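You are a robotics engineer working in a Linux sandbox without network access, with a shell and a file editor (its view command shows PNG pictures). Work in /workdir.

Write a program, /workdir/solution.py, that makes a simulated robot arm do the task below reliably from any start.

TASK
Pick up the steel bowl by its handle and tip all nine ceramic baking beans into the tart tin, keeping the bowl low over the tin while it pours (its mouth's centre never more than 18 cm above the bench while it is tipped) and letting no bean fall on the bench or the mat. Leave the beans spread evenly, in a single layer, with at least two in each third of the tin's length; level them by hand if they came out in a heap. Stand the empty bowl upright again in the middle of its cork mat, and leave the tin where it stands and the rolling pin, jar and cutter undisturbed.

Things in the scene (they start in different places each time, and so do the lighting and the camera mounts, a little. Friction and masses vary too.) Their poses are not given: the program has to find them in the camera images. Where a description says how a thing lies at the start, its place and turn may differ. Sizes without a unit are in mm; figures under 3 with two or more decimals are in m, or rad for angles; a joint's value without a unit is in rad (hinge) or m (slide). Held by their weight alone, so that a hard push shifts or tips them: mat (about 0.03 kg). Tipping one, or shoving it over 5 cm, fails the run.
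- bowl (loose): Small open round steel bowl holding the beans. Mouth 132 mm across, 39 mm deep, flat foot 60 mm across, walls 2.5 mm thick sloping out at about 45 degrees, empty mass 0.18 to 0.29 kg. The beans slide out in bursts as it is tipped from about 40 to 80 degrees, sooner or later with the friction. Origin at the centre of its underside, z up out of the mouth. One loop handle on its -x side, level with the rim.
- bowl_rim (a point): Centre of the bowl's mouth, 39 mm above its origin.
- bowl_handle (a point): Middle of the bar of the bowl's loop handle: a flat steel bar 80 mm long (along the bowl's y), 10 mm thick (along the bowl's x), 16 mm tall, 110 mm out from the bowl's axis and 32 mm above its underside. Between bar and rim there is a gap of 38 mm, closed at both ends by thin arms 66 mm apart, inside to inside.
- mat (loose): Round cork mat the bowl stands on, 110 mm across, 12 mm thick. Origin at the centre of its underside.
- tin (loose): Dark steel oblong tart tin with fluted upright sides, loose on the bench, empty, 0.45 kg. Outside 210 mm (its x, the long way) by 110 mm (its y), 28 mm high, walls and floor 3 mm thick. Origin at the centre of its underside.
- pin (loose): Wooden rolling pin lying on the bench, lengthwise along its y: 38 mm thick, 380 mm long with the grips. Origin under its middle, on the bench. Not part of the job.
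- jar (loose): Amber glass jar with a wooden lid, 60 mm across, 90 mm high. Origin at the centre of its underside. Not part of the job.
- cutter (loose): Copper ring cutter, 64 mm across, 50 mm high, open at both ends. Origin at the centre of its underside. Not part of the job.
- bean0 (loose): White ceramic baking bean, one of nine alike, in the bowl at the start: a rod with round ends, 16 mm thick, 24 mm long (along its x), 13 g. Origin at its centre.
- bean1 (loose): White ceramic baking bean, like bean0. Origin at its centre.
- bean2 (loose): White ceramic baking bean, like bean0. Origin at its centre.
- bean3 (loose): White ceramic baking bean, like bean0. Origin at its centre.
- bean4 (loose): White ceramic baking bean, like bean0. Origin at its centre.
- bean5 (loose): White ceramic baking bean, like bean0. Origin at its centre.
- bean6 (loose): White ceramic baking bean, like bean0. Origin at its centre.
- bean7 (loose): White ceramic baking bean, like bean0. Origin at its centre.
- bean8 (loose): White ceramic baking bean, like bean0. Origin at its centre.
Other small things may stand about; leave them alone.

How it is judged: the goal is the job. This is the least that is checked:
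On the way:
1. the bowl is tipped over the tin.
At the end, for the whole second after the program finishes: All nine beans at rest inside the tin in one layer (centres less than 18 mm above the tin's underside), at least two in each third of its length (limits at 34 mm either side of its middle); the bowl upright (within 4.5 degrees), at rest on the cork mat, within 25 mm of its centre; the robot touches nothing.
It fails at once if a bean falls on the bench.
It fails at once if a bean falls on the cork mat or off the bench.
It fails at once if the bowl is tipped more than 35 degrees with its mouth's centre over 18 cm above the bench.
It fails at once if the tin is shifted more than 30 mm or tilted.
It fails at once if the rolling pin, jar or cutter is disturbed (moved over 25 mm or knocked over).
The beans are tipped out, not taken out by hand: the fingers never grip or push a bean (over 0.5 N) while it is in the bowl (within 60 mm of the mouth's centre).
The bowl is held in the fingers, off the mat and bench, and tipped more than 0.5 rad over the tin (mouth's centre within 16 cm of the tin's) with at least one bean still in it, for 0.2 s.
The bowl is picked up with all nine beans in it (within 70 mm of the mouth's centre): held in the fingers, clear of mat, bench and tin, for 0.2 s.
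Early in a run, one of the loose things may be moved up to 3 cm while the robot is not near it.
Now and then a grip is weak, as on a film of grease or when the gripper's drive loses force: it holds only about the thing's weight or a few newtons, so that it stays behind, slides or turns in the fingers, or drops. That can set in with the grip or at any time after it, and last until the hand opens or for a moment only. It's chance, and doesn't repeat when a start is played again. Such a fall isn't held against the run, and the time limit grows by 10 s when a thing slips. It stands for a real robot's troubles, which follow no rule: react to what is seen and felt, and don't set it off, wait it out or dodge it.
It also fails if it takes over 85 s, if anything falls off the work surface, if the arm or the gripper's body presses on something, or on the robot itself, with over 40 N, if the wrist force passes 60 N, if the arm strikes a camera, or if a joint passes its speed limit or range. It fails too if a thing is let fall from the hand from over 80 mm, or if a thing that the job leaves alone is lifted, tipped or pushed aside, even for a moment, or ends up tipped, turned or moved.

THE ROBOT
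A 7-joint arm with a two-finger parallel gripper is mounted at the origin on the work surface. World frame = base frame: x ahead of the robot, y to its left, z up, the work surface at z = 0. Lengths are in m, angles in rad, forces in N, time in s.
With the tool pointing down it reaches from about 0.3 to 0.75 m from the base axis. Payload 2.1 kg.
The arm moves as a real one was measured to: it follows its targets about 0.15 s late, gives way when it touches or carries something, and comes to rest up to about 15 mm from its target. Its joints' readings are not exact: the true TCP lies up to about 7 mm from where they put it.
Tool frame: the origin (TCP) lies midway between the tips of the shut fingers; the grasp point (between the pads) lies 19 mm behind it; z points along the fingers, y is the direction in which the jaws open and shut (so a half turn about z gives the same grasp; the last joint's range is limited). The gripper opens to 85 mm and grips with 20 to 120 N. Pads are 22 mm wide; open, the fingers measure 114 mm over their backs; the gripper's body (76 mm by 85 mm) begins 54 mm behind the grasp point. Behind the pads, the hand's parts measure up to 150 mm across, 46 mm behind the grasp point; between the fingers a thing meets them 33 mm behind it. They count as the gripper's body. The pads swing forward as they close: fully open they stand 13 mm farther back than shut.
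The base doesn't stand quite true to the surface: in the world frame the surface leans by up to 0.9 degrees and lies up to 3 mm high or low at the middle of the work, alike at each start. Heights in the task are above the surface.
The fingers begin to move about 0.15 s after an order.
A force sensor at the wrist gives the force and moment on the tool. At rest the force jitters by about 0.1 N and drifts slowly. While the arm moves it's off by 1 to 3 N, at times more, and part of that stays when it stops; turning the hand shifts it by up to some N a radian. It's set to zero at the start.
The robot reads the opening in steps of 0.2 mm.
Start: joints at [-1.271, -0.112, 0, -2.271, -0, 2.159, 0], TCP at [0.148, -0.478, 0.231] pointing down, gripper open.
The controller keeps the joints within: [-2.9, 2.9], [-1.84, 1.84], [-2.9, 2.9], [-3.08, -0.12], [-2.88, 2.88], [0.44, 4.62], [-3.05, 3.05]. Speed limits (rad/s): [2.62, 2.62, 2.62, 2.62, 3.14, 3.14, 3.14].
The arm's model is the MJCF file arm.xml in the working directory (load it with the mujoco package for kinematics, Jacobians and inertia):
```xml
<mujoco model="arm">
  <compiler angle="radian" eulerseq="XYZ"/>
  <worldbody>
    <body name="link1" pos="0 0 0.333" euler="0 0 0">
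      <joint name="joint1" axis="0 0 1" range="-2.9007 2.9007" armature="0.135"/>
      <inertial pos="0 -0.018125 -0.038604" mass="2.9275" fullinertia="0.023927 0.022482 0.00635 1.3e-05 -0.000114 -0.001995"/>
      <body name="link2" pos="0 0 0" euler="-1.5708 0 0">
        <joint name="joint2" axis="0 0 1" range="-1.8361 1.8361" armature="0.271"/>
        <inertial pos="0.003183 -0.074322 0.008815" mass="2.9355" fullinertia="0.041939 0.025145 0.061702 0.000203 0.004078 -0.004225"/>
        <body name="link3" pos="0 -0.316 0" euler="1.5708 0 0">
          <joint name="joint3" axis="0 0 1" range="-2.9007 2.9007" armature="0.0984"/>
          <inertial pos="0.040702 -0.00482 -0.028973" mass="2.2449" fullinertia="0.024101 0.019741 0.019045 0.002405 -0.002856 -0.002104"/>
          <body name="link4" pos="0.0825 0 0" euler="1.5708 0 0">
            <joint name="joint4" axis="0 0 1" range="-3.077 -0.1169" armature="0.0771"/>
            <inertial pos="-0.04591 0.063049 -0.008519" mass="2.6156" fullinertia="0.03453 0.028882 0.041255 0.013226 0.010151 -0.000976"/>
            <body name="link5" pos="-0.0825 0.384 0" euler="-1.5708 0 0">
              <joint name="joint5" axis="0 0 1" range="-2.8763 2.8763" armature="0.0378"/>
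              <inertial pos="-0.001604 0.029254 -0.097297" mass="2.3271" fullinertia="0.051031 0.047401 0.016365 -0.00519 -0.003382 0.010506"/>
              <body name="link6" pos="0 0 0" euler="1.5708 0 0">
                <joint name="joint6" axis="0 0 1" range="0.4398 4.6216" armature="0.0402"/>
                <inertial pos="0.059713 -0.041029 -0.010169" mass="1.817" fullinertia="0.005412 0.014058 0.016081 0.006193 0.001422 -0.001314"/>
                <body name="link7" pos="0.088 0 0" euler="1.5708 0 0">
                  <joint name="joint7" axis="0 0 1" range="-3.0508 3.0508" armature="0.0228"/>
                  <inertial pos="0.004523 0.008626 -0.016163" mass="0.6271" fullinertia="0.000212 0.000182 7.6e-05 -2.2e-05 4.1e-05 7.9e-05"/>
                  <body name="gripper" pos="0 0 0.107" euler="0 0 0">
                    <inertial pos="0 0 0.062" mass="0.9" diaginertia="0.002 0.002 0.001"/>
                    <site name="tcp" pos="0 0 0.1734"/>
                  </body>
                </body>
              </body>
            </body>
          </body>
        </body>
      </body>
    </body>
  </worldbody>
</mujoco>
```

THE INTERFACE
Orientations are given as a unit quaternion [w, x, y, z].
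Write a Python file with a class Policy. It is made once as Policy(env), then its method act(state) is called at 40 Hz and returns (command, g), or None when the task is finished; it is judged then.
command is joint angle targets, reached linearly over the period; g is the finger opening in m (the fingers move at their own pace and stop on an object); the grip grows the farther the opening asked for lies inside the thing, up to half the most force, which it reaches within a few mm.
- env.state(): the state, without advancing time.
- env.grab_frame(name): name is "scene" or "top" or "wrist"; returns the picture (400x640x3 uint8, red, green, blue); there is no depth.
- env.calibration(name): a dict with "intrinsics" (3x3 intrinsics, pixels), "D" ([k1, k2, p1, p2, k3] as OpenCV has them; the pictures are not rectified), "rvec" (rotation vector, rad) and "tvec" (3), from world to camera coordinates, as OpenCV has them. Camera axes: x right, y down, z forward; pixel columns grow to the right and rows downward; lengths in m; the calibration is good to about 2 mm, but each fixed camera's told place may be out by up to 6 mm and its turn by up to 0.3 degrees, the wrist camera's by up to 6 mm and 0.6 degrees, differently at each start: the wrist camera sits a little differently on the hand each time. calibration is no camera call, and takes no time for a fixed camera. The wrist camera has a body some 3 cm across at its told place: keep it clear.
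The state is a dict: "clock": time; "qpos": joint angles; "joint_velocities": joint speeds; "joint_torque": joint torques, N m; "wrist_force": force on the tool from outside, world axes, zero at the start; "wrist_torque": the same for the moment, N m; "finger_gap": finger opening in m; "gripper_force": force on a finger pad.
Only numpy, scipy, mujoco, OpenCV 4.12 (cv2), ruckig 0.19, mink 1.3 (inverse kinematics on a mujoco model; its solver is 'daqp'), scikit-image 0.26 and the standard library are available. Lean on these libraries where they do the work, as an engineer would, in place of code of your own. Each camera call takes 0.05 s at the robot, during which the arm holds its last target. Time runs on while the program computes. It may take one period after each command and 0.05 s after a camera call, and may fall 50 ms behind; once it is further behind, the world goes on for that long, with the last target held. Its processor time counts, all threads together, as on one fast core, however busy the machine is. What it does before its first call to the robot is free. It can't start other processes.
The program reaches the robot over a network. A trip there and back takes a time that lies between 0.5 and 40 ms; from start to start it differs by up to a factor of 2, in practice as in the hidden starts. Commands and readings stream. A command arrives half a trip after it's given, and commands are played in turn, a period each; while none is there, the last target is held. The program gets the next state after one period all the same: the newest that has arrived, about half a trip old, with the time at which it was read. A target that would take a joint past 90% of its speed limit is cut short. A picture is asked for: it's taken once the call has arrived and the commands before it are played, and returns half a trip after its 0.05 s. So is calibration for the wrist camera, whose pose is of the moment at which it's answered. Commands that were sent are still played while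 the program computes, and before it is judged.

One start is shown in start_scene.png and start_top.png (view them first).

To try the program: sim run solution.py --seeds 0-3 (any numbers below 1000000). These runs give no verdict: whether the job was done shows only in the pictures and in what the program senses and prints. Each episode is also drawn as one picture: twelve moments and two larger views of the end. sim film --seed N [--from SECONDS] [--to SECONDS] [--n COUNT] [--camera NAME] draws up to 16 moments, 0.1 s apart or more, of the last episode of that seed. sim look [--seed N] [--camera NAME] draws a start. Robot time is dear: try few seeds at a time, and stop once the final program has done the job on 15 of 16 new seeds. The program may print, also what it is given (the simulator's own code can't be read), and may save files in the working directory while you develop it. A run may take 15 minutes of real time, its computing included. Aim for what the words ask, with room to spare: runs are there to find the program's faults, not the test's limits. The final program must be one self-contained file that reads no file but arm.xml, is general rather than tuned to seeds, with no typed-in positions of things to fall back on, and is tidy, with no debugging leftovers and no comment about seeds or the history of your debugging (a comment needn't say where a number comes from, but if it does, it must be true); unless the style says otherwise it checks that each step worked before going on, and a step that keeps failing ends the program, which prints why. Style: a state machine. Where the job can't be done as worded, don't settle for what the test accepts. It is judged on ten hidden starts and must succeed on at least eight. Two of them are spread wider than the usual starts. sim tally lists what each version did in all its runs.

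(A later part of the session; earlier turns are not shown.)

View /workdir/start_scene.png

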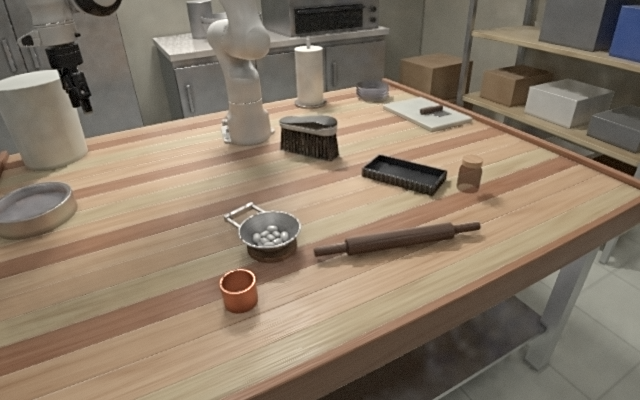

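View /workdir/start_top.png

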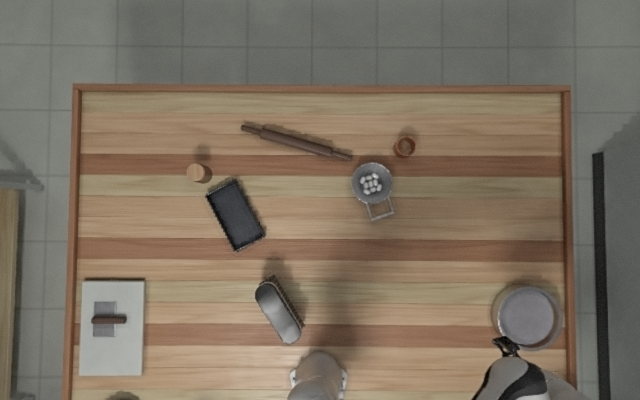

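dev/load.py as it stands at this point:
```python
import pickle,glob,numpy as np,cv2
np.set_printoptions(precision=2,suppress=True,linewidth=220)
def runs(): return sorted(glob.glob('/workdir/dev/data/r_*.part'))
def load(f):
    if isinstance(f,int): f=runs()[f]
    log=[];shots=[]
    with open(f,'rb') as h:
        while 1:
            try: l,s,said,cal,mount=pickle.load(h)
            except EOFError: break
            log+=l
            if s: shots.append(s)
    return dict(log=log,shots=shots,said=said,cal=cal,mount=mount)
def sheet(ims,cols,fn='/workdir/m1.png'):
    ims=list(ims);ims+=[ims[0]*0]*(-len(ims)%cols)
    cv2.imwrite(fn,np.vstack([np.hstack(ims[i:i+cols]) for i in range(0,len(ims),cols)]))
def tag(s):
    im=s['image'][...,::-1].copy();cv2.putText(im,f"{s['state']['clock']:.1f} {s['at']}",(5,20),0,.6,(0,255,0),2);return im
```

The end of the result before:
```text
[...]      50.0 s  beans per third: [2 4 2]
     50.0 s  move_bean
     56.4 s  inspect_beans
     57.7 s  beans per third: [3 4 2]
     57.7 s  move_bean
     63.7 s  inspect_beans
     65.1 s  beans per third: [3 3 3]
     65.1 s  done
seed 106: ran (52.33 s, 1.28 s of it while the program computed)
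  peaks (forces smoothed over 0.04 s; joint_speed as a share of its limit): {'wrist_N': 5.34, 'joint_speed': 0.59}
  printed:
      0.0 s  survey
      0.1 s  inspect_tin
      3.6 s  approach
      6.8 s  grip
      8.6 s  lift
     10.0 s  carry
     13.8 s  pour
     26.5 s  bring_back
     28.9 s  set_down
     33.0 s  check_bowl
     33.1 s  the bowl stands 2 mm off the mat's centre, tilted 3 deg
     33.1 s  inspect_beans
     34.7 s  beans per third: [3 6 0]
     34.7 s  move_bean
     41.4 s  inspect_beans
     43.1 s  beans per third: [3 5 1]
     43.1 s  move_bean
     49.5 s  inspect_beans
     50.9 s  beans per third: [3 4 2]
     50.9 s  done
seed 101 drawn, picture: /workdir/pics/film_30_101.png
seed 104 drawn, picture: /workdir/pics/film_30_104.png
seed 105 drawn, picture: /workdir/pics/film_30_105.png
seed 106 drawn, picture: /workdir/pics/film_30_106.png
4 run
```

```bash
cd /workdir && sim tally | tail -2; cat > dev/ends.py <<'E'
import cv2,sys,glob,numpy as np
ims=[]
for s in sys.argv[1:]:
    f=max(glob.glob(f'/workdir/pics/film_*_{s}.png'),key=lambda f:int(f.split('_')[1]));im=cv2.imread(f)
    w=im[675:1000,:600];t=cv2.resize(im[740:1065,640:1160],(520,325));e=cv2.resize(im[470:665,940:1180],(400,325))
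    r=np.hstack([w,t,e]);cv2.putText(r,s,(5,50),0,1,(0,255,0),2);ims.append(r)
cv2.imwrite('/workdir/m1.png',np.vstack(ims))
E
python dev/ends.py 101 104 105 106
```

View /workdir/m1.png

```text
version 12, solution.py: 4 runs, on seeds 100-103; peak wrist force 10 N, highest fall 26 mm, largest shift of a thing to be left alone 3 mm
version 13, solution.py as it stands: 4 runs, on seeds 101,104-106; peak wrist force 10 N, highest fall 29 mm, largest shift of a thing to be left alone 3 mm
```

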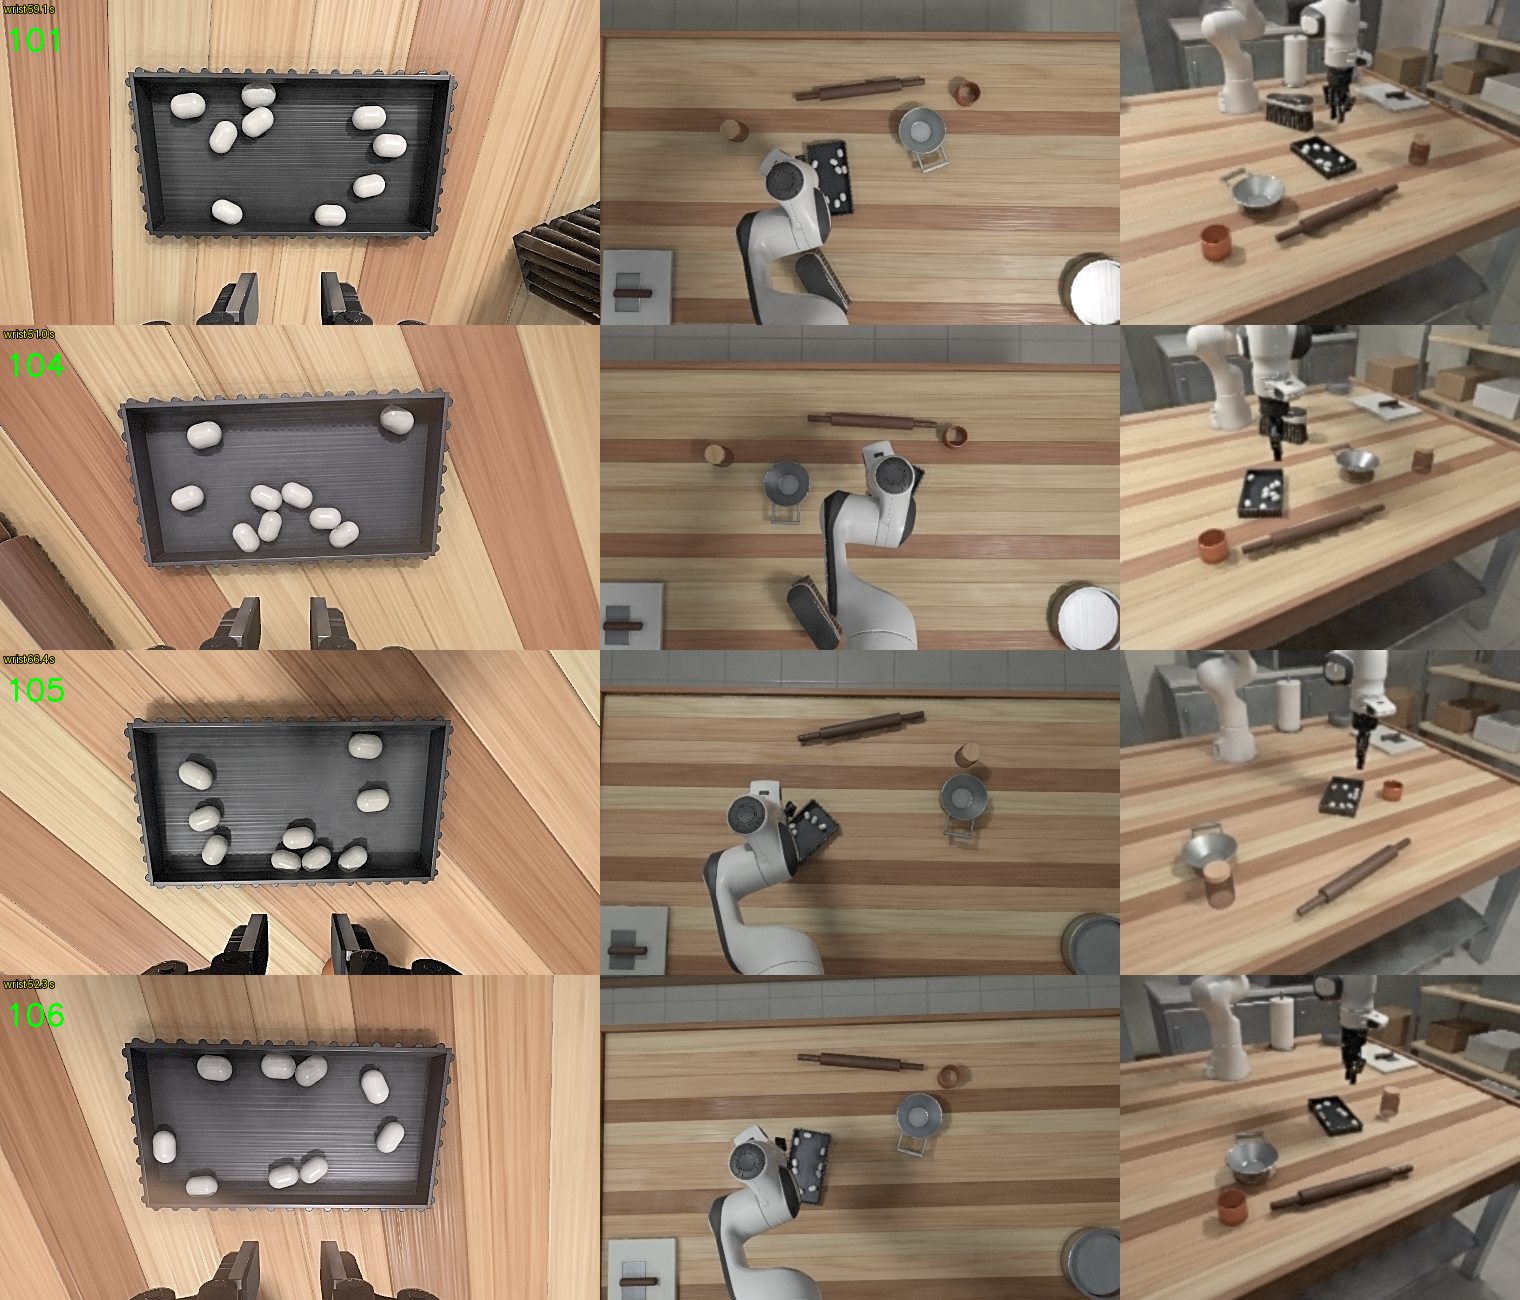

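```bash
cd /workdir && sim run solution.py --seeds 107-110 | grep -vE "s  (survey|inspect_tin|grip|lift|carry|bring_back|set_down|check_bowl|inspect_beans|move_bean)$"; sim tally | tail -1; python dev/ends.py 107 108 109 110
```

View /workdir/m1.png

```text
seed 107: ran (39.4 s, 1.13 s of it while the program computed)
  peaks (forces smoothed over 0.04 s; joint_speed as a share of its limit): {'wrist_N': 5.26, 'joint_speed': 0.43}
  printed:
      2.5 s  approach
     11.6 s  pour
     29.4 s  the bowl stands 3 mm off the mat's centre, tilted 3 deg
     31.2 s  beans per third: [4 3 1]
     38.0 s  beans per third: [4 3 2]
     38.0 s  done
seed 108: ran (61.42 s, 1.23 s of it while the program computed)
  peaks (forces smoothed over 0.04 s; joint_speed as a share of its limit): {'wrist_N': 8.11, 'joint_speed': 0.6}
  printed:
      3.1 s  approach
     14.9 s  pour
     33.8 s  the bowl stands 2 mm off the mat's centre, tilted 1 deg
     35.9 s  beans per third: [1 2 4]
     43.1 s  beans per third: [2 2 4]
     51.8 s  beans per third: [3 2 4]
     60.1 s  beans per third: [3 3 3]
     60.1 s  done
seed 109: ran (68.59 s, 1.74 s of it while the program computed)
  peaks (forces smoothed over 0.04 s; joint_speed as a share of its limit): {'wrist_N': 6.31, 'joint_speed': 0.59}
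  printed:
      2.7 s  approach
     10.0 s  the bowl slipped: the grip has gone slack
     10.0 s  recover
     15.3 s  the bowl stands 4 mm off the mat's centre, tilted 2 deg
     15.3 s  approach
     24.0 s  pour
     41.9 s  the bowl stands 5 mm off the mat's centre, tilted 2 deg
     43.3 s  beans per third: [1 5 2]
     51.5 s  beans per third: [2 4 2]
     59.8 s  beans per third: [3 3 2]
     67.2 s  beans per third: [3 3 3]
     67.2 s  done
seed 110: ran (65.64 s, 1.19 s of it while the program computed)
  peaks (forces smoothed over 0.04 s; joint_speed as a share of its limit): {'wrist_N': 8.61, 'joint_speed': 0.6}
  printed:
      3.0 s  approach
     12.9 s  pour
     31.7 s  the bowl stands 3 mm off the mat's centre, tilted 1 deg
     33.1 s  beans per third: [1 1 4]
     40.6 s  beans per third: [2 1 4]
     48.6 s  beans per third: [2 2 4]
     56.7 s  beans per third: [3 2 3]
     64.3 s  beans per third: [3 3 3]
     64.3 s  done
seed 107 drawn, picture: /workdir/pics/film_34_107.png
seed 108 drawn, picture: /workdir/pics/film_34_108.png
seed 109 drawn, picture: /workdir/pics/film_34_109.png
seed 110 drawn, picture: /workdir/pics/film_34_110.png
4 run
version 13, solution.py as it stands: 8 runs, on seeds 101,104-110; peak wrist force 10 N, highest fall 29 mm, largest shift of a thing to be left alone 3 mm
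```

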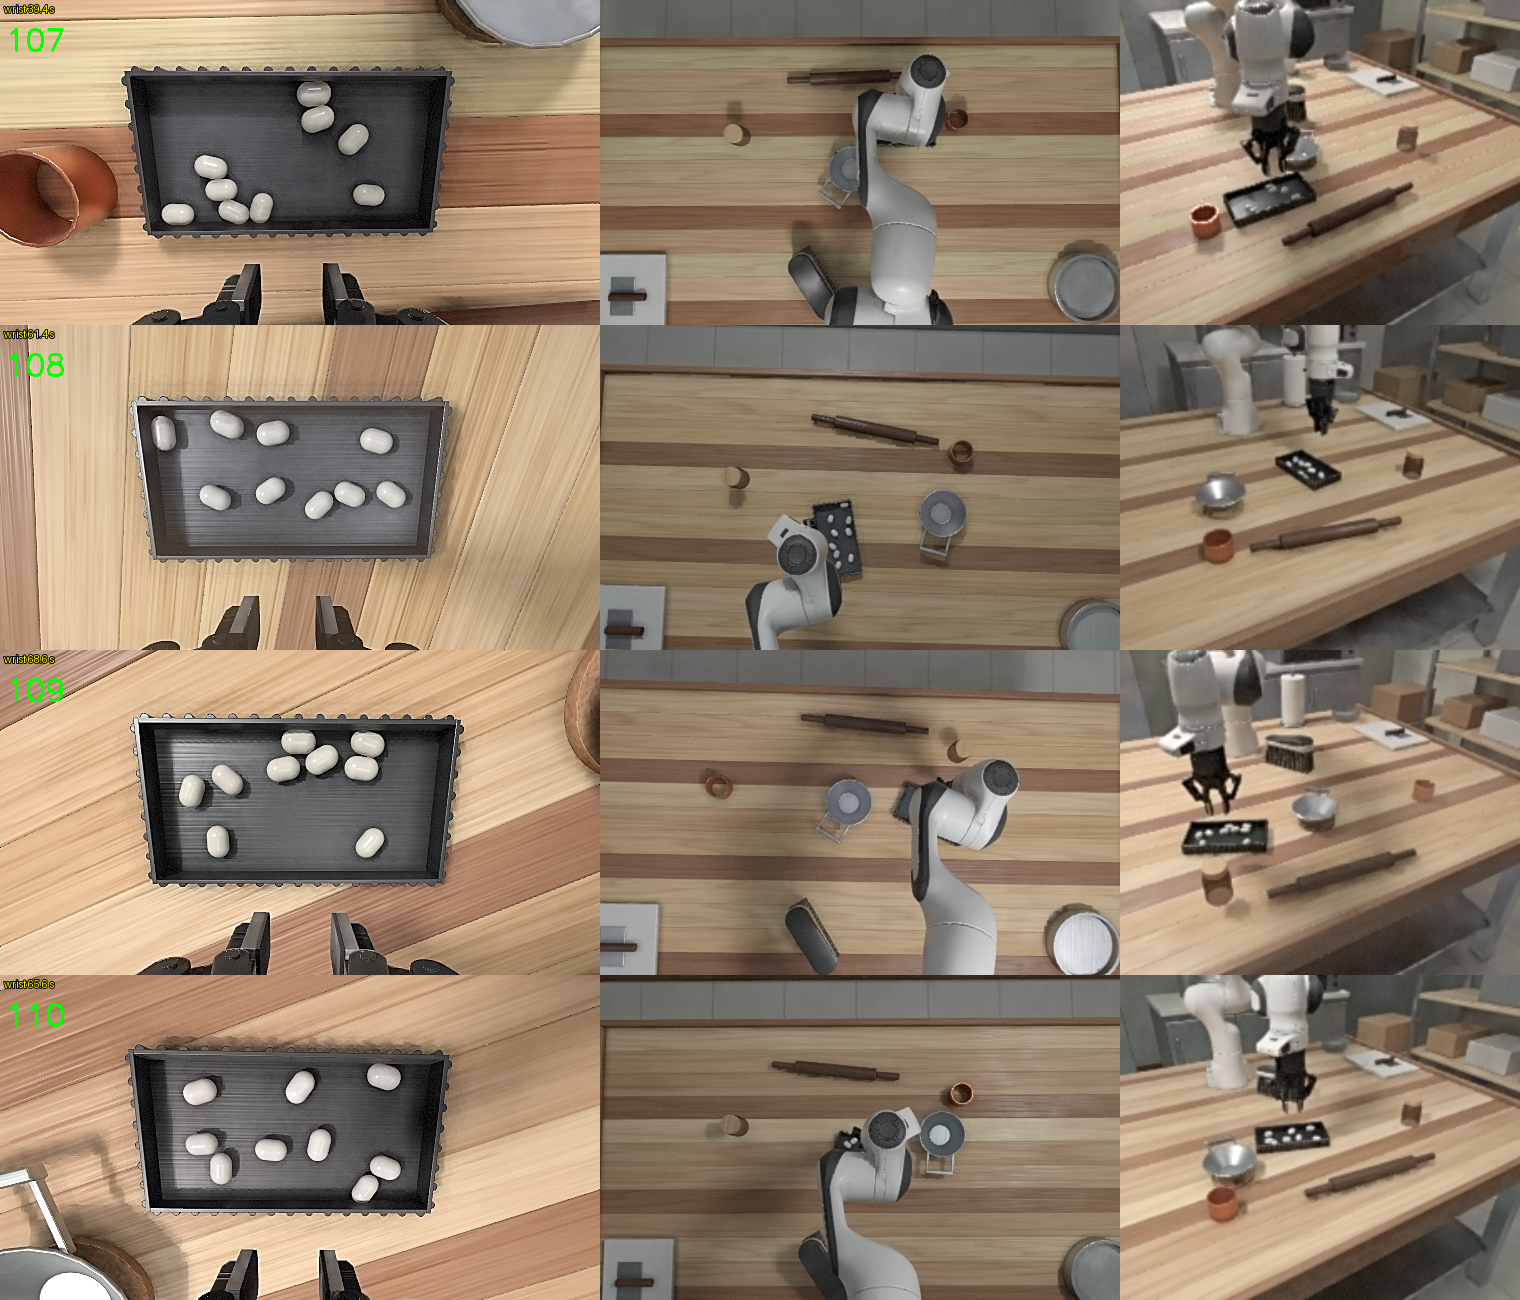

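```bash
cd /workdir && sim run solution.py --seeds 111-114 | grep -vE "s  (survey|inspect_tin|grip|lift|carry|bring_back|set_down|check_bowl|inspect_beans|move_bean)$"; sim tally | tail -1; python dev/ends.py 111 112 113 114
```

View /workdir/m1.png

```text
seed 111: ran (53.77 s, 1.1 s of it while the program computed)
  peaks (forces smoothed over 0.04 s; joint_speed as a share of its limit): {'wrist_N': 7.15, 'joint_speed': 0.59}
  printed:
      3.1 s  approach
     15.0 s  pour
     34.6 s  the bowl stands 3 mm off the mat's centre, tilted 1 deg
     36.5 s  beans per third: [1 4 4]
     44.0 s  beans per third: [2 3 4]
     52.5 s  beans per third: [3 3 3]
     52.5 s  done
seed 112: ran (47.89 s, 1.25 s of it while the program computed)
  peaks (forces smoothed over 0.04 s; joint_speed as a share of its limit): {'wrist_N': 4.72, 'joint_speed': 0.59}
  printed:
      2.9 s  approach
     11.9 s  pour
     29.7 s  the bowl stands 2 mm off the mat's centre, tilted 1 deg
     31.1 s  beans per third: [0 4 3]
     38.9 s  beans per third: [1 4 3]
     46.5 s  beans per third: [2 3 3]
     46.5 s  done
seed 113: ran (57.89 s, 1.31 s of it while the program computed)
  peaks (forces smoothed over 0.04 s; joint_speed as a share of its limit): {'wrist_N': 7.32, 'joint_speed': 0.59}
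  printed:
      2.7 s  approach
     12.3 s  pour
     31.3 s  the bowl stands 4 mm off the mat's centre, tilted 1 deg
     32.7 s  beans per third: [1 7 1]
     41.0 s  beans per third: [2 6 1]
     49.0 s  beans per third: [2 5 2]
     56.5 s  beans per third: [3 4 2]
     56.5 s  done
seed 114: ran (52.32 s, 1.26 s of it while the program computed)
  peaks (forces smoothed over 0.04 s; joint_speed as a share of its limit): {'wrist_N': 8.68, 'joint_speed': 0.59}
  printed:
      3.4 s  approach
     14.4 s  pour
     33.1 s  the bowl stands 4 mm off the mat's centre, tilted 2 deg
     35.4 s  beans per third: [4 4 1]
     42.8 s  beans per third: [3 3 2]
     51.0 s  beans per third: [3 3 3]
     51.0 s  done
seed 111 drawn, picture: /workdir/pics/film_38_111.png
seed 112 drawn, picture: /workdir/pics/film_38_112.png
seed 113 drawn, picture: /workdir/pics/film_38_113.png
seed 114 drawn, picture: /workdir/pics/film_38_114.png
4 run
version 13, solution.py as it stands: 12 runs, on seeds 101,104-114; peak wrist force 10 N, highest fall 29 mm, largest shift of a thing to be left alone 3 mm
```

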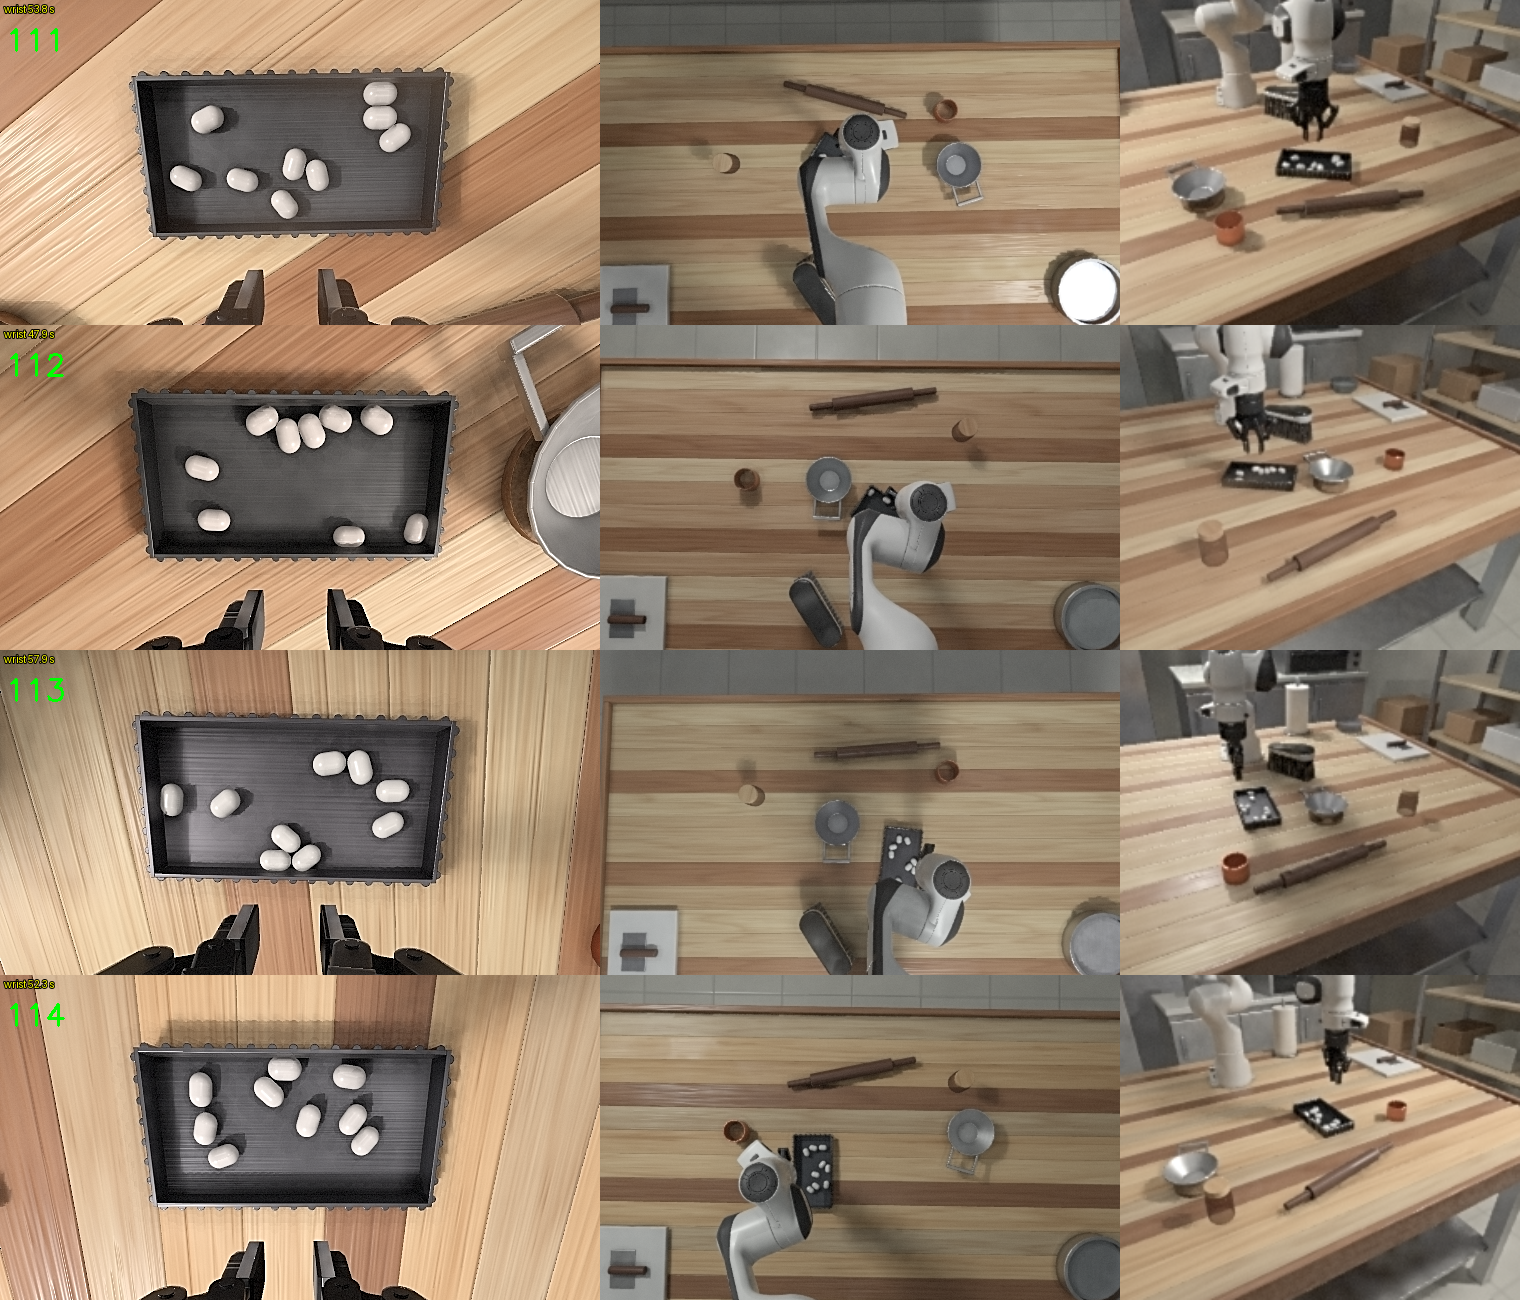

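```bash
cd /workdir && sim run solution.py --seeds 115-119 | grep -vE "s  (survey|inspect_tin|grip|lift|carry|bring_back|set_down|check_bowl|inspect_beans|move_bean)$"; sim tally | tail -1; python dev/ends.py 115 116 117 118 119
```

View /workdir/m1.png

```text
seed 115: ran (57.46 s, 1.72 s of it while the program computed)
  peaks (forces smoothed over 0.04 s; joint_speed as a share of its limit): {'wrist_N': 7.57, 'joint_speed': 0.57}
  printed:
      2.5 s  approach
     13.1 s  pour
     31.9 s  the bowl stands 2 mm off the mat's centre, tilted 1 deg
     33.7 s  beans per third: [0 6 1]
     41.0 s  beans per third: [1 5 1]
     48.4 s  beans per third: [2 5 1]
     55.6 s  beans per third: [2 5 2]
     55.6 s  done
seed 116: ran (78.12 s, 2.23 s of it while the program computed)
  peaks (forces smoothed over 0.04 s; joint_speed as a share of its limit): {'wrist_N': 6.83, 'joint_speed': 0.6}
  printed:
      3.1 s  approach
      8.9 s  the bowl slipped: the grip has gone slack
      8.9 s  recover
     13.8 s  the bowl stands 3 mm off the mat's centre, tilted 1 deg
     13.8 s  approach
     19.0 s  the bowl slipped: the grip has gone slack
     19.0 s  recover
     23.9 s  the bowl stands 3 mm off the mat's centre, tilted 1 deg
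     23.9 s  approach
     33.3 s  pour
     51.5 s  the bowl stands 3 mm off the mat's centre, tilted 1 deg
     53.3 s  beans per third: [2 6 1]
     60.4 s  beans per third: [2 5 2]
     68.7 s  beans per third: [3 4 2]
     76.8 s  beans per third: [3 3 3]
     76.8 s  done
seed 117: ran (58.88 s, 1.12 s of it while the program computed)
  peaks (forces smoothed over 0.04 s; joint_speed as a share of its limit): {'wrist_N': 10.09, 'joint_speed': 0.59}
  printed:
      3.1 s  approach
     13.1 s  pour
     31.9 s  the bowl stands 3 mm off the mat's centre, tilted 3 deg
     33.9 s  beans per third: [1 6 2]
     41.5 s  beans per third: [2 5 2]
     49.7 s  beans per third: [3 4 2]
     57.6 s  beans per third: [3 3 3]
     57.6 s  done
seed 118: ran (64.77 s, 1.28 s of it while the program computed)
  peaks (forces smoothed over 0.04 s; joint_speed as a share of its limit): {'wrist_N': 4.49, 'joint_speed': 0.62}
  printed:
      2.9 s  approach
     14.9 s  pour
     35.2 s  the bowl stands 3 mm off the mat's centre, tilted 3 deg
     38.0 s  beans per third: [5 2 0]
     46.3 s  beans per third: [4 2 1]
     54.7 s  beans per third: [4 2 2]
     63.4 s  beans per third: [3 3 2]
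     63.4 s  done
seed 119: ran (35.4 s, 1.02 s of it while the program computed)
  peaks (forces smoothed over 0.04 s; joint_speed as a share of its limit): {'wrist_N': 4.49, 'joint_speed': 0.57}
  printed:
      3.1 s  approach
     13.6 s  pour
     32.1 s  the bowl stands 4 mm off the mat's centre, tilted 2 deg
     34.0 s  beans per third: [2 3 3]
     34.0 s  done
seed 115 drawn, picture: /workdir/pics/film_43_115.png
seed 116 drawn, picture: /workdir/pics/film_43_116.png
seed 117 drawn, picture: /workdir/pics/film_43_117.png
seed 118 drawn, picture: /workdir/pics/film_43_118.png
seed 119 drawn, picture: /workdir/pics/film_43_119.png
5 run
version 13, solution.py as it stands: 17 runs, on seeds 101,104-119; peak wrist force 10 N, highest fall 29 mm, largest shift of a thing to be left alone 3 mm
```

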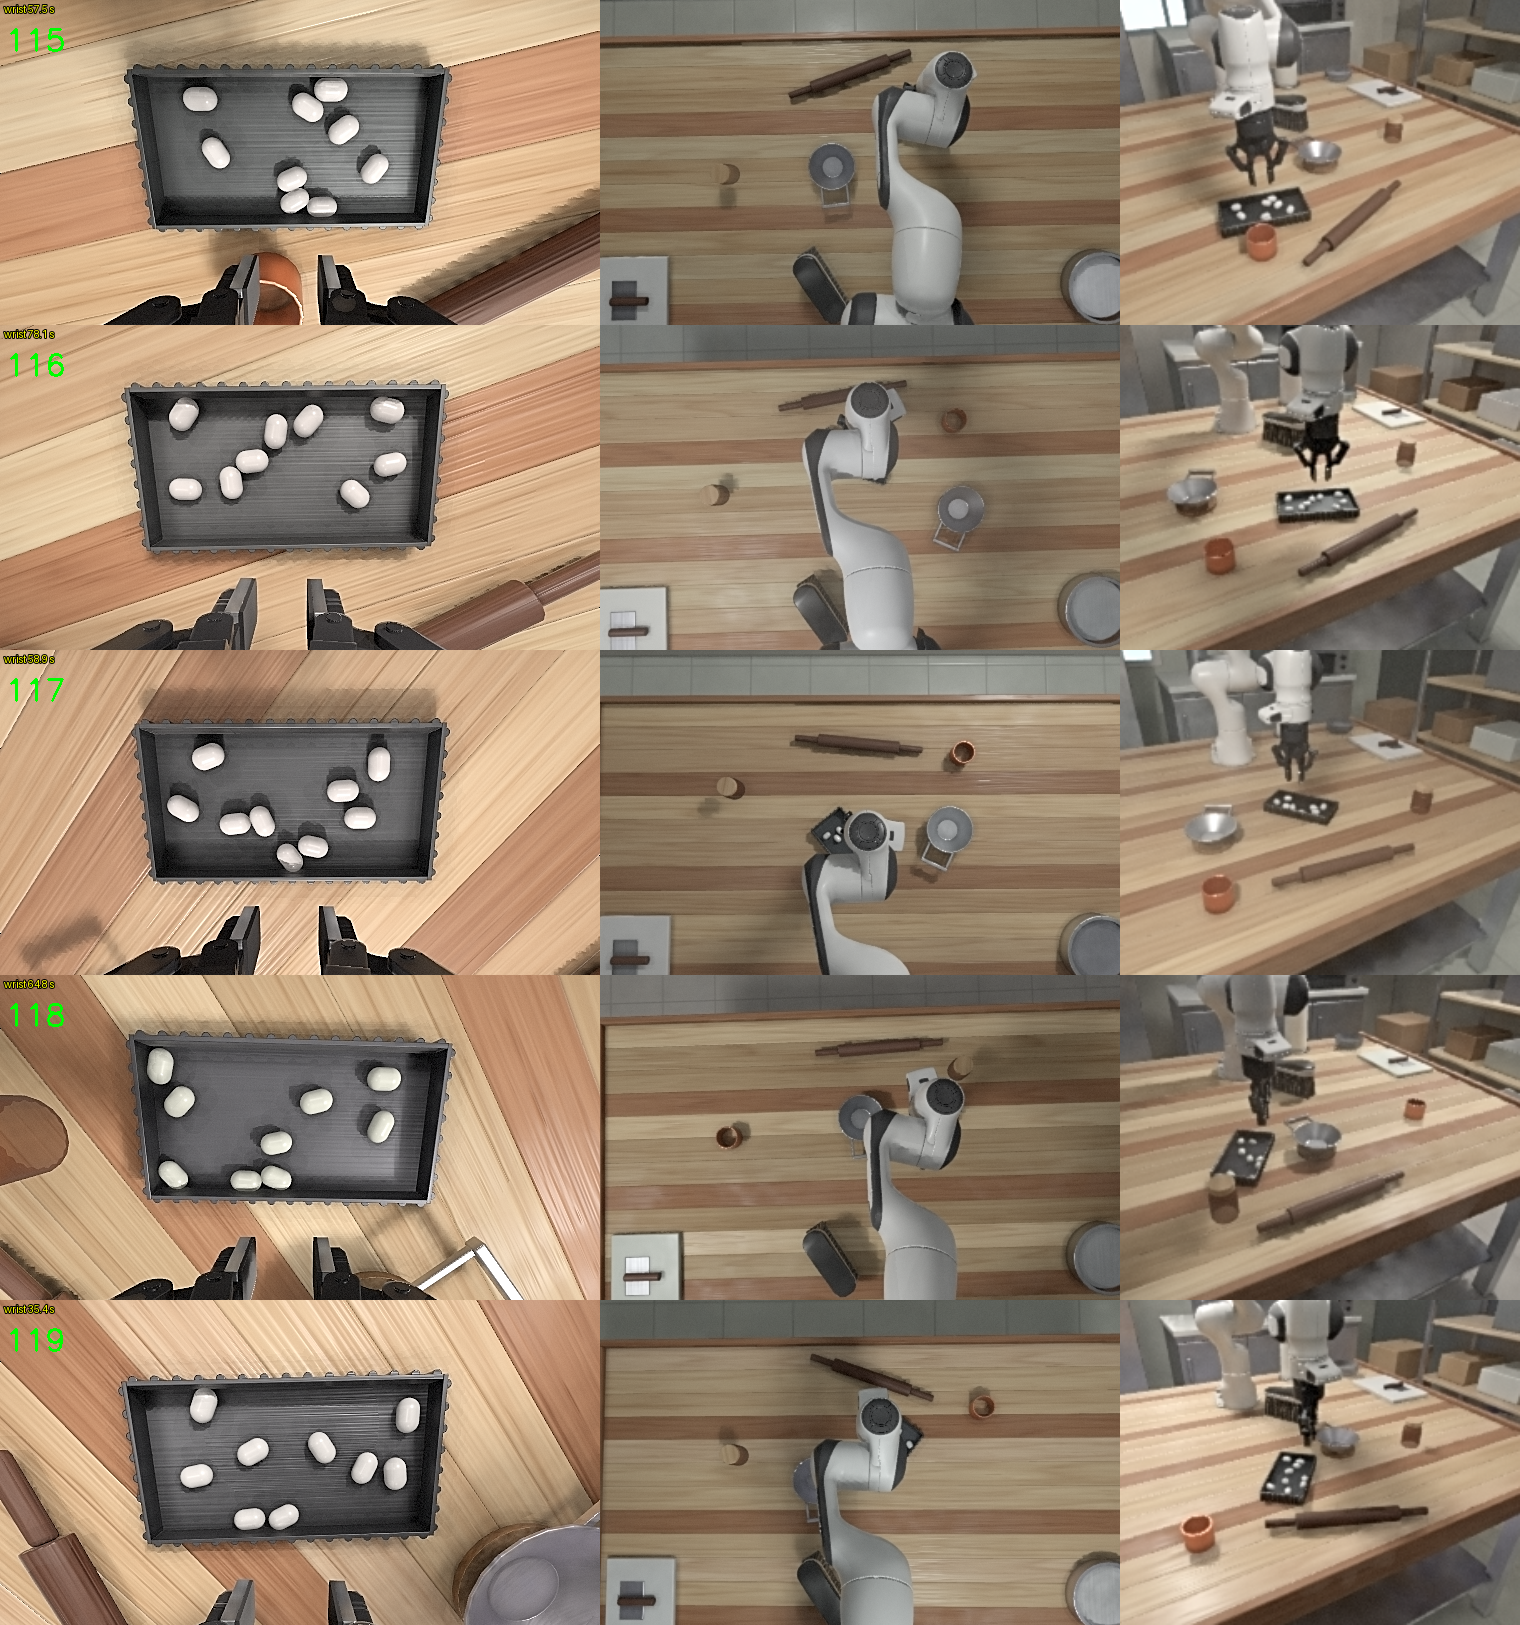

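```bash
cd /workdir && cat > dev/gf.py <<'E'
from load import *
for k in range(2,len(runs())):
    D=load(k);L=D['log'];T=np.array([l[0] for l in L]);G=np.array([l[5] for l in L]);gap=np.array([l[4] for l in L])
    a=[t for t,s in D['said'] if s=='lift'];b=[t for t,s in D['said'] if s in('set_down','recover')]
    if a and b:
        m=(T>a[0])&(T<b[0]);n=(T>a[0]-.1)&(T<a[0]+.7);print(k,'min',G[m].min().round(1),'at',(T[m][G[m].argmin()]-a[0]).round(2),'max',G[m].max().round(1),G[n][::2].round(),(gap[n][::6]*1e3).round(1))
E
python dev/gf.py; sim film --seed 116 --from 8.4 --to 10.2 --n 8 --camera wrist; sim film --seed 116 --from 18.5 --to 20.3 --n 8 --camera wrist
```

```text
6 min 26.9 at 2.77 max 66.6 [61. 61. 61. 61. 61. 61. 61. 61. 61. 61. 61. 61. 61. 61. 61. 61.] [9. 9. 9. 9. 9. 9.]
7 min 60.5 at 6.78 max 64.2 [61. 61. 61. 61. 61. 61. 61. 61. 61. 61. 61. 61. 61. 61. 61. 61.] [8.9 8.9 8.9 8.9 8.9 8.9]
8 min 61.0 at 4.99 max 65.4 [61. 61. 61. 61. 61. 61. 61. 61. 61. 61. 61. 61. 61. 61. 61. 61.] [8.9 8.9 8.9 8.9 8.9 8.9]
9 min 60.8 at 6.11 max 67.7 [61. 61. 61. 61. 61. 61. 61. 61. 61. 61. 61. 61. 61. 61. 61. 61.] [9. 9. 9. 9. 9. 9.]
10 min 60.9 at 7.68 max 64.7 [61. 61. 61. 61. 61. 61. 61. 61. 61. 61. 61. 61. 61. 61. 61. 61.] [9. 9. 9. 9. 9. 9.]
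11 min 60.7 at 2.23 max 66.9 [61. 61. 61. 61. 61. 61. 61. 61. 61. 61. 61. 61. 61. 61. 61. 61.] [9. 9. 9. 9. 9. 9.]
12 min 27.1 at 1.05 max 64.1 [62. 62. 62. 62. 62. 62. 62. 62. 61. 61. 61. 61. 61. 61. 61. 61.] [9. 9. 9. 9. 9. 9.]
13 min 9.4 at 13.62 max 61.4 [62. 61. 61. 61. 61. 61. 61. 61. 61. 61. 61. 61. 61. 61. 61. 61.] [9. 9. 9. 9. 9. 9.]
14 min 9.6 at 15.46 max 62.2 [62. 62. 62. 62. 62. 62. 62. 62. 62. 62. 62. 62. 62. 62. 62. 62.] [9. 9. 9. 9. 9. 9.]
15 min 60.6 at 0.47 max 61.4 [61. 61. 61. 61. 61. 61. 61. 61. 61. 61. 61. 61. 61. 61. 61. 61.] [9. 9. 9. 9. 9. 9.]
16 min 60.8 at 7.34 max 61.7 [62. 62. 62. 62. 62. 62. 62. 62. 62. 61. 61. 61. 61. 61. 61. 61.] [9. 9. 9. 9. 9. 9.]
picture: /workdir/pics/part_4_116.png
picture: /workdir/pics/part_5_116.png
```

```bash
cd /workdir && cat > dev/gf2.py <<'E'
from load import *
for k in (4,5,6,12,13,14):
    D=load(k);L=D['log'];T=np.array([l[0] for l in L]);G=np.array([l[5] for l in L]);gap=np.array([l[4] for l in L])
    a=[t for t,s in D['said'] if s=='lift'];b=[t for t,s in D['said'] if s in('set_down','recover')]
    if not(a and b): continue
    idx=np.flatnonzero((T>a[0])&(T<b[0])&(G<55));print(k,len(idx),T[idx][:20])
    if len(idx): i=idx[0];print('  ',G[i-4:i+14].round(),(gap[i-4:i+14]*1e3).round(1),np.array([l[2][2] for l in L[i-4:i+14]]).round(1))
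E
python dev/gf2.py
```

View /workdir/pics/part_4_116.png

```text
6 2 [11.38 11.4 ]
   [61. 61. 61. 61. 45. 27. 64. 64. 64. 64. 64. 64. 64. 64. 64. 64. 64. 64.] [9.  9.  9.  9.  9.4 9.5 8.7 8.7 8.7 8.7 8.7 8.7 8.7 8.7 8.7 8.7 8.7 8.7] [-2.8 -3.2 -3.7 -4.4 -3.4 -1.9 -3.9 -3.5 -2.3 -3.7 -4.5 -2.9 -3.7 -3.6 -4.2 -3.7 -4.1 -3.6]
12 1 [9.97]
   [61. 61. 61. 61. 27. 64. 64. 64. 64. 64. 64. 64. 64. 64. 64. 64. 64. 64.] [9.  9.  9.  9.  9.5 8.7 8.7 8.7 8.7 8.7 8.7 8.7 8.7 8.7 8.7 8.7 8.7 8.7] [-3.3 -3.  -3.7 -3.5 -2.4 -4.2 -4.4 -3.6 -3.4 -4.2 -4.  -3.5 -3.8 -3.9 -3.8 -3.7 -3.7 -3.8]
13 609 [11.66 11.68 11.71 11.73 11.76 11.78 11.81 11.83 11.86 11.88 11.91 11.93 11.96 11.98 12.01 12.03 12.06 12.08 12.11 12.13]
   [61. 61. 61. 61. 26. 14. 15. 16. 15. 15. 15. 15. 15. 15. 15. 15. 15. 15.] [9.  9.  9.  9.  9.7 9.8 9.8 9.8 9.8 9.8 9.8 9.8 9.8 9.8 9.8 9.8 9.8 9.8] [-3.5 -2.6 -3.1 -4.  -4.1 -3.8 -4.2 -4.1 -3.8 -3.2 -3.1 -2.6 -2.5 -2.7 -2.7 -2.9 -2.4 -2.8]
14 439 [16.1  16.12 16.15 16.18 16.2  16.23 16.25 16.27 16.3  16.32 16.35 16.38 16.4  16.43 16.45 16.48 16.5  16.52 16.55 16.57]
   [62. 62. 62. 62. 26. 14. 15. 15. 14. 13. 13. 15. 15. 15. 15. 15. 15. 15.] [9.  9.  9.  9.  9.7 9.8 9.8 9.8 9.8 9.8 9.8 9.8 9.8 9.8 9.8 9.8 9.8 9.8] [-2.8 -2.4 -2.4 -2.2 -2.5 -2.3 -2.3 -2.1 -2.  -2.5 -2.5 -2.4 -2.3 -2.2 -2.  -2.4 -2.7 -2.3]
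```

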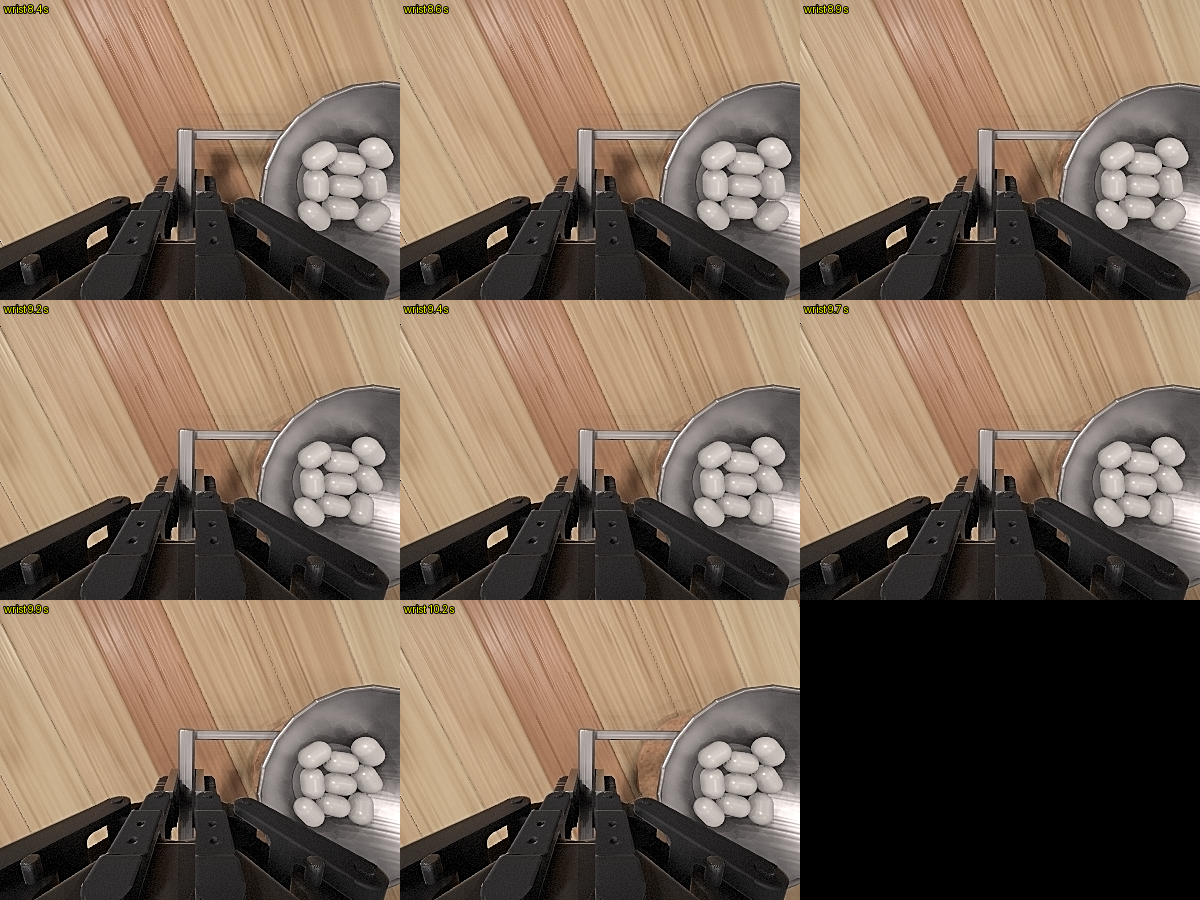

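```bash
cd /workdir && rm -f m1.png m2.png m_top.png m_scene.png; grep -nE "DBG|seed|open\(|pickle|TODO" solution.py; grep -n "#" solution.py | grep -v "# ---" | cut -c1-170; awk 'length>120' solution.py | wc -l; sim tally | tail -2
```

```text
77:# Shapes are lists of convex parts, each given by its corners. Of the bowl only the faces that look up are given:
78:# its sides mirror the bench and do not stand out.
100:# What a fit may change: 0 to 2 are shifts along the world's axes, 3 to 5 turns about them.
102:BETWEEN_PADS = [0, 2, 4]  # with the tool frame for the world
112:        # Wood is red rather than blue; steel and the hand are neither.
127:        # The limits keep points that lie far outside the picture from folding back into it.
198:            return np.r_[off, 0.4 * values / scale]  # what the edges leave open stays as it was
266:    SMALL_HEIGHT, BIG_HEIGHT = 0.095, 0.125  # a thing too wide to be the jar or the cutter may be taller than they
275:        # The planks run along y, so a change of hue along y is the edge of a thing; shadows keep the hue.
379:# Bodies as balls (x, y, z, radius): the hand and wrist in the tool frame, the forearm in link5's, the bowl in its own.
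404:    LAG = (4, 9)  # least and most periods by which the readings trail the commands
489:LOOK_HEIGHT = 0.125  # of the fingertips, when the hand looks or travels
490:CARRY_LOW, CARRY_HIGH = 0.048, 0.115  # heights of the bowl's underside
491:BASE_RADIUS = 0.14  # keeps the hand clear of the robot's own first links
492:GRIP_DEPTH = 0.017  # from the fingertips to the middle of the bar
493:# Tilt in degrees, the lip's place along the tin, and seconds from the start. The beans run on some way beyond the lip,
494:# so it starts near the middle and draws back to the near end while most of them come out.
550:        for self.shortened in (0.0, 0.02, 0.04):  # the bowl draws back less if a thing stands beyond the tin's end
572:    # The hand leans away from the spout, so that it passes through upright during the pour.
583:EDGE_MARGIN = 0.004  # a bean this near the limit between two thirds counts for neither
679:HANDLE_GAP = 0.034  # leaves the inner finger as far from the bar as from the rim
680:BAR_HELD = (0.0065, 0.012)  # finger gaps that mean the bar lies flat between the pads
1142:            # Pads that close while they touch the floor drag the tin along.
0
version 12, solution.py: 4 runs, on seeds 100-103; peak wrist force 10 N, highest fall 26 mm, largest shift of a thing to be left alone 3 mm
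version 13, solution.py as it stands: 17 runs, on seeds 101,104-119; peak wrist force 10 N, highest fall 29 mm, largest shift of a thing to be left alone 3 mm
```

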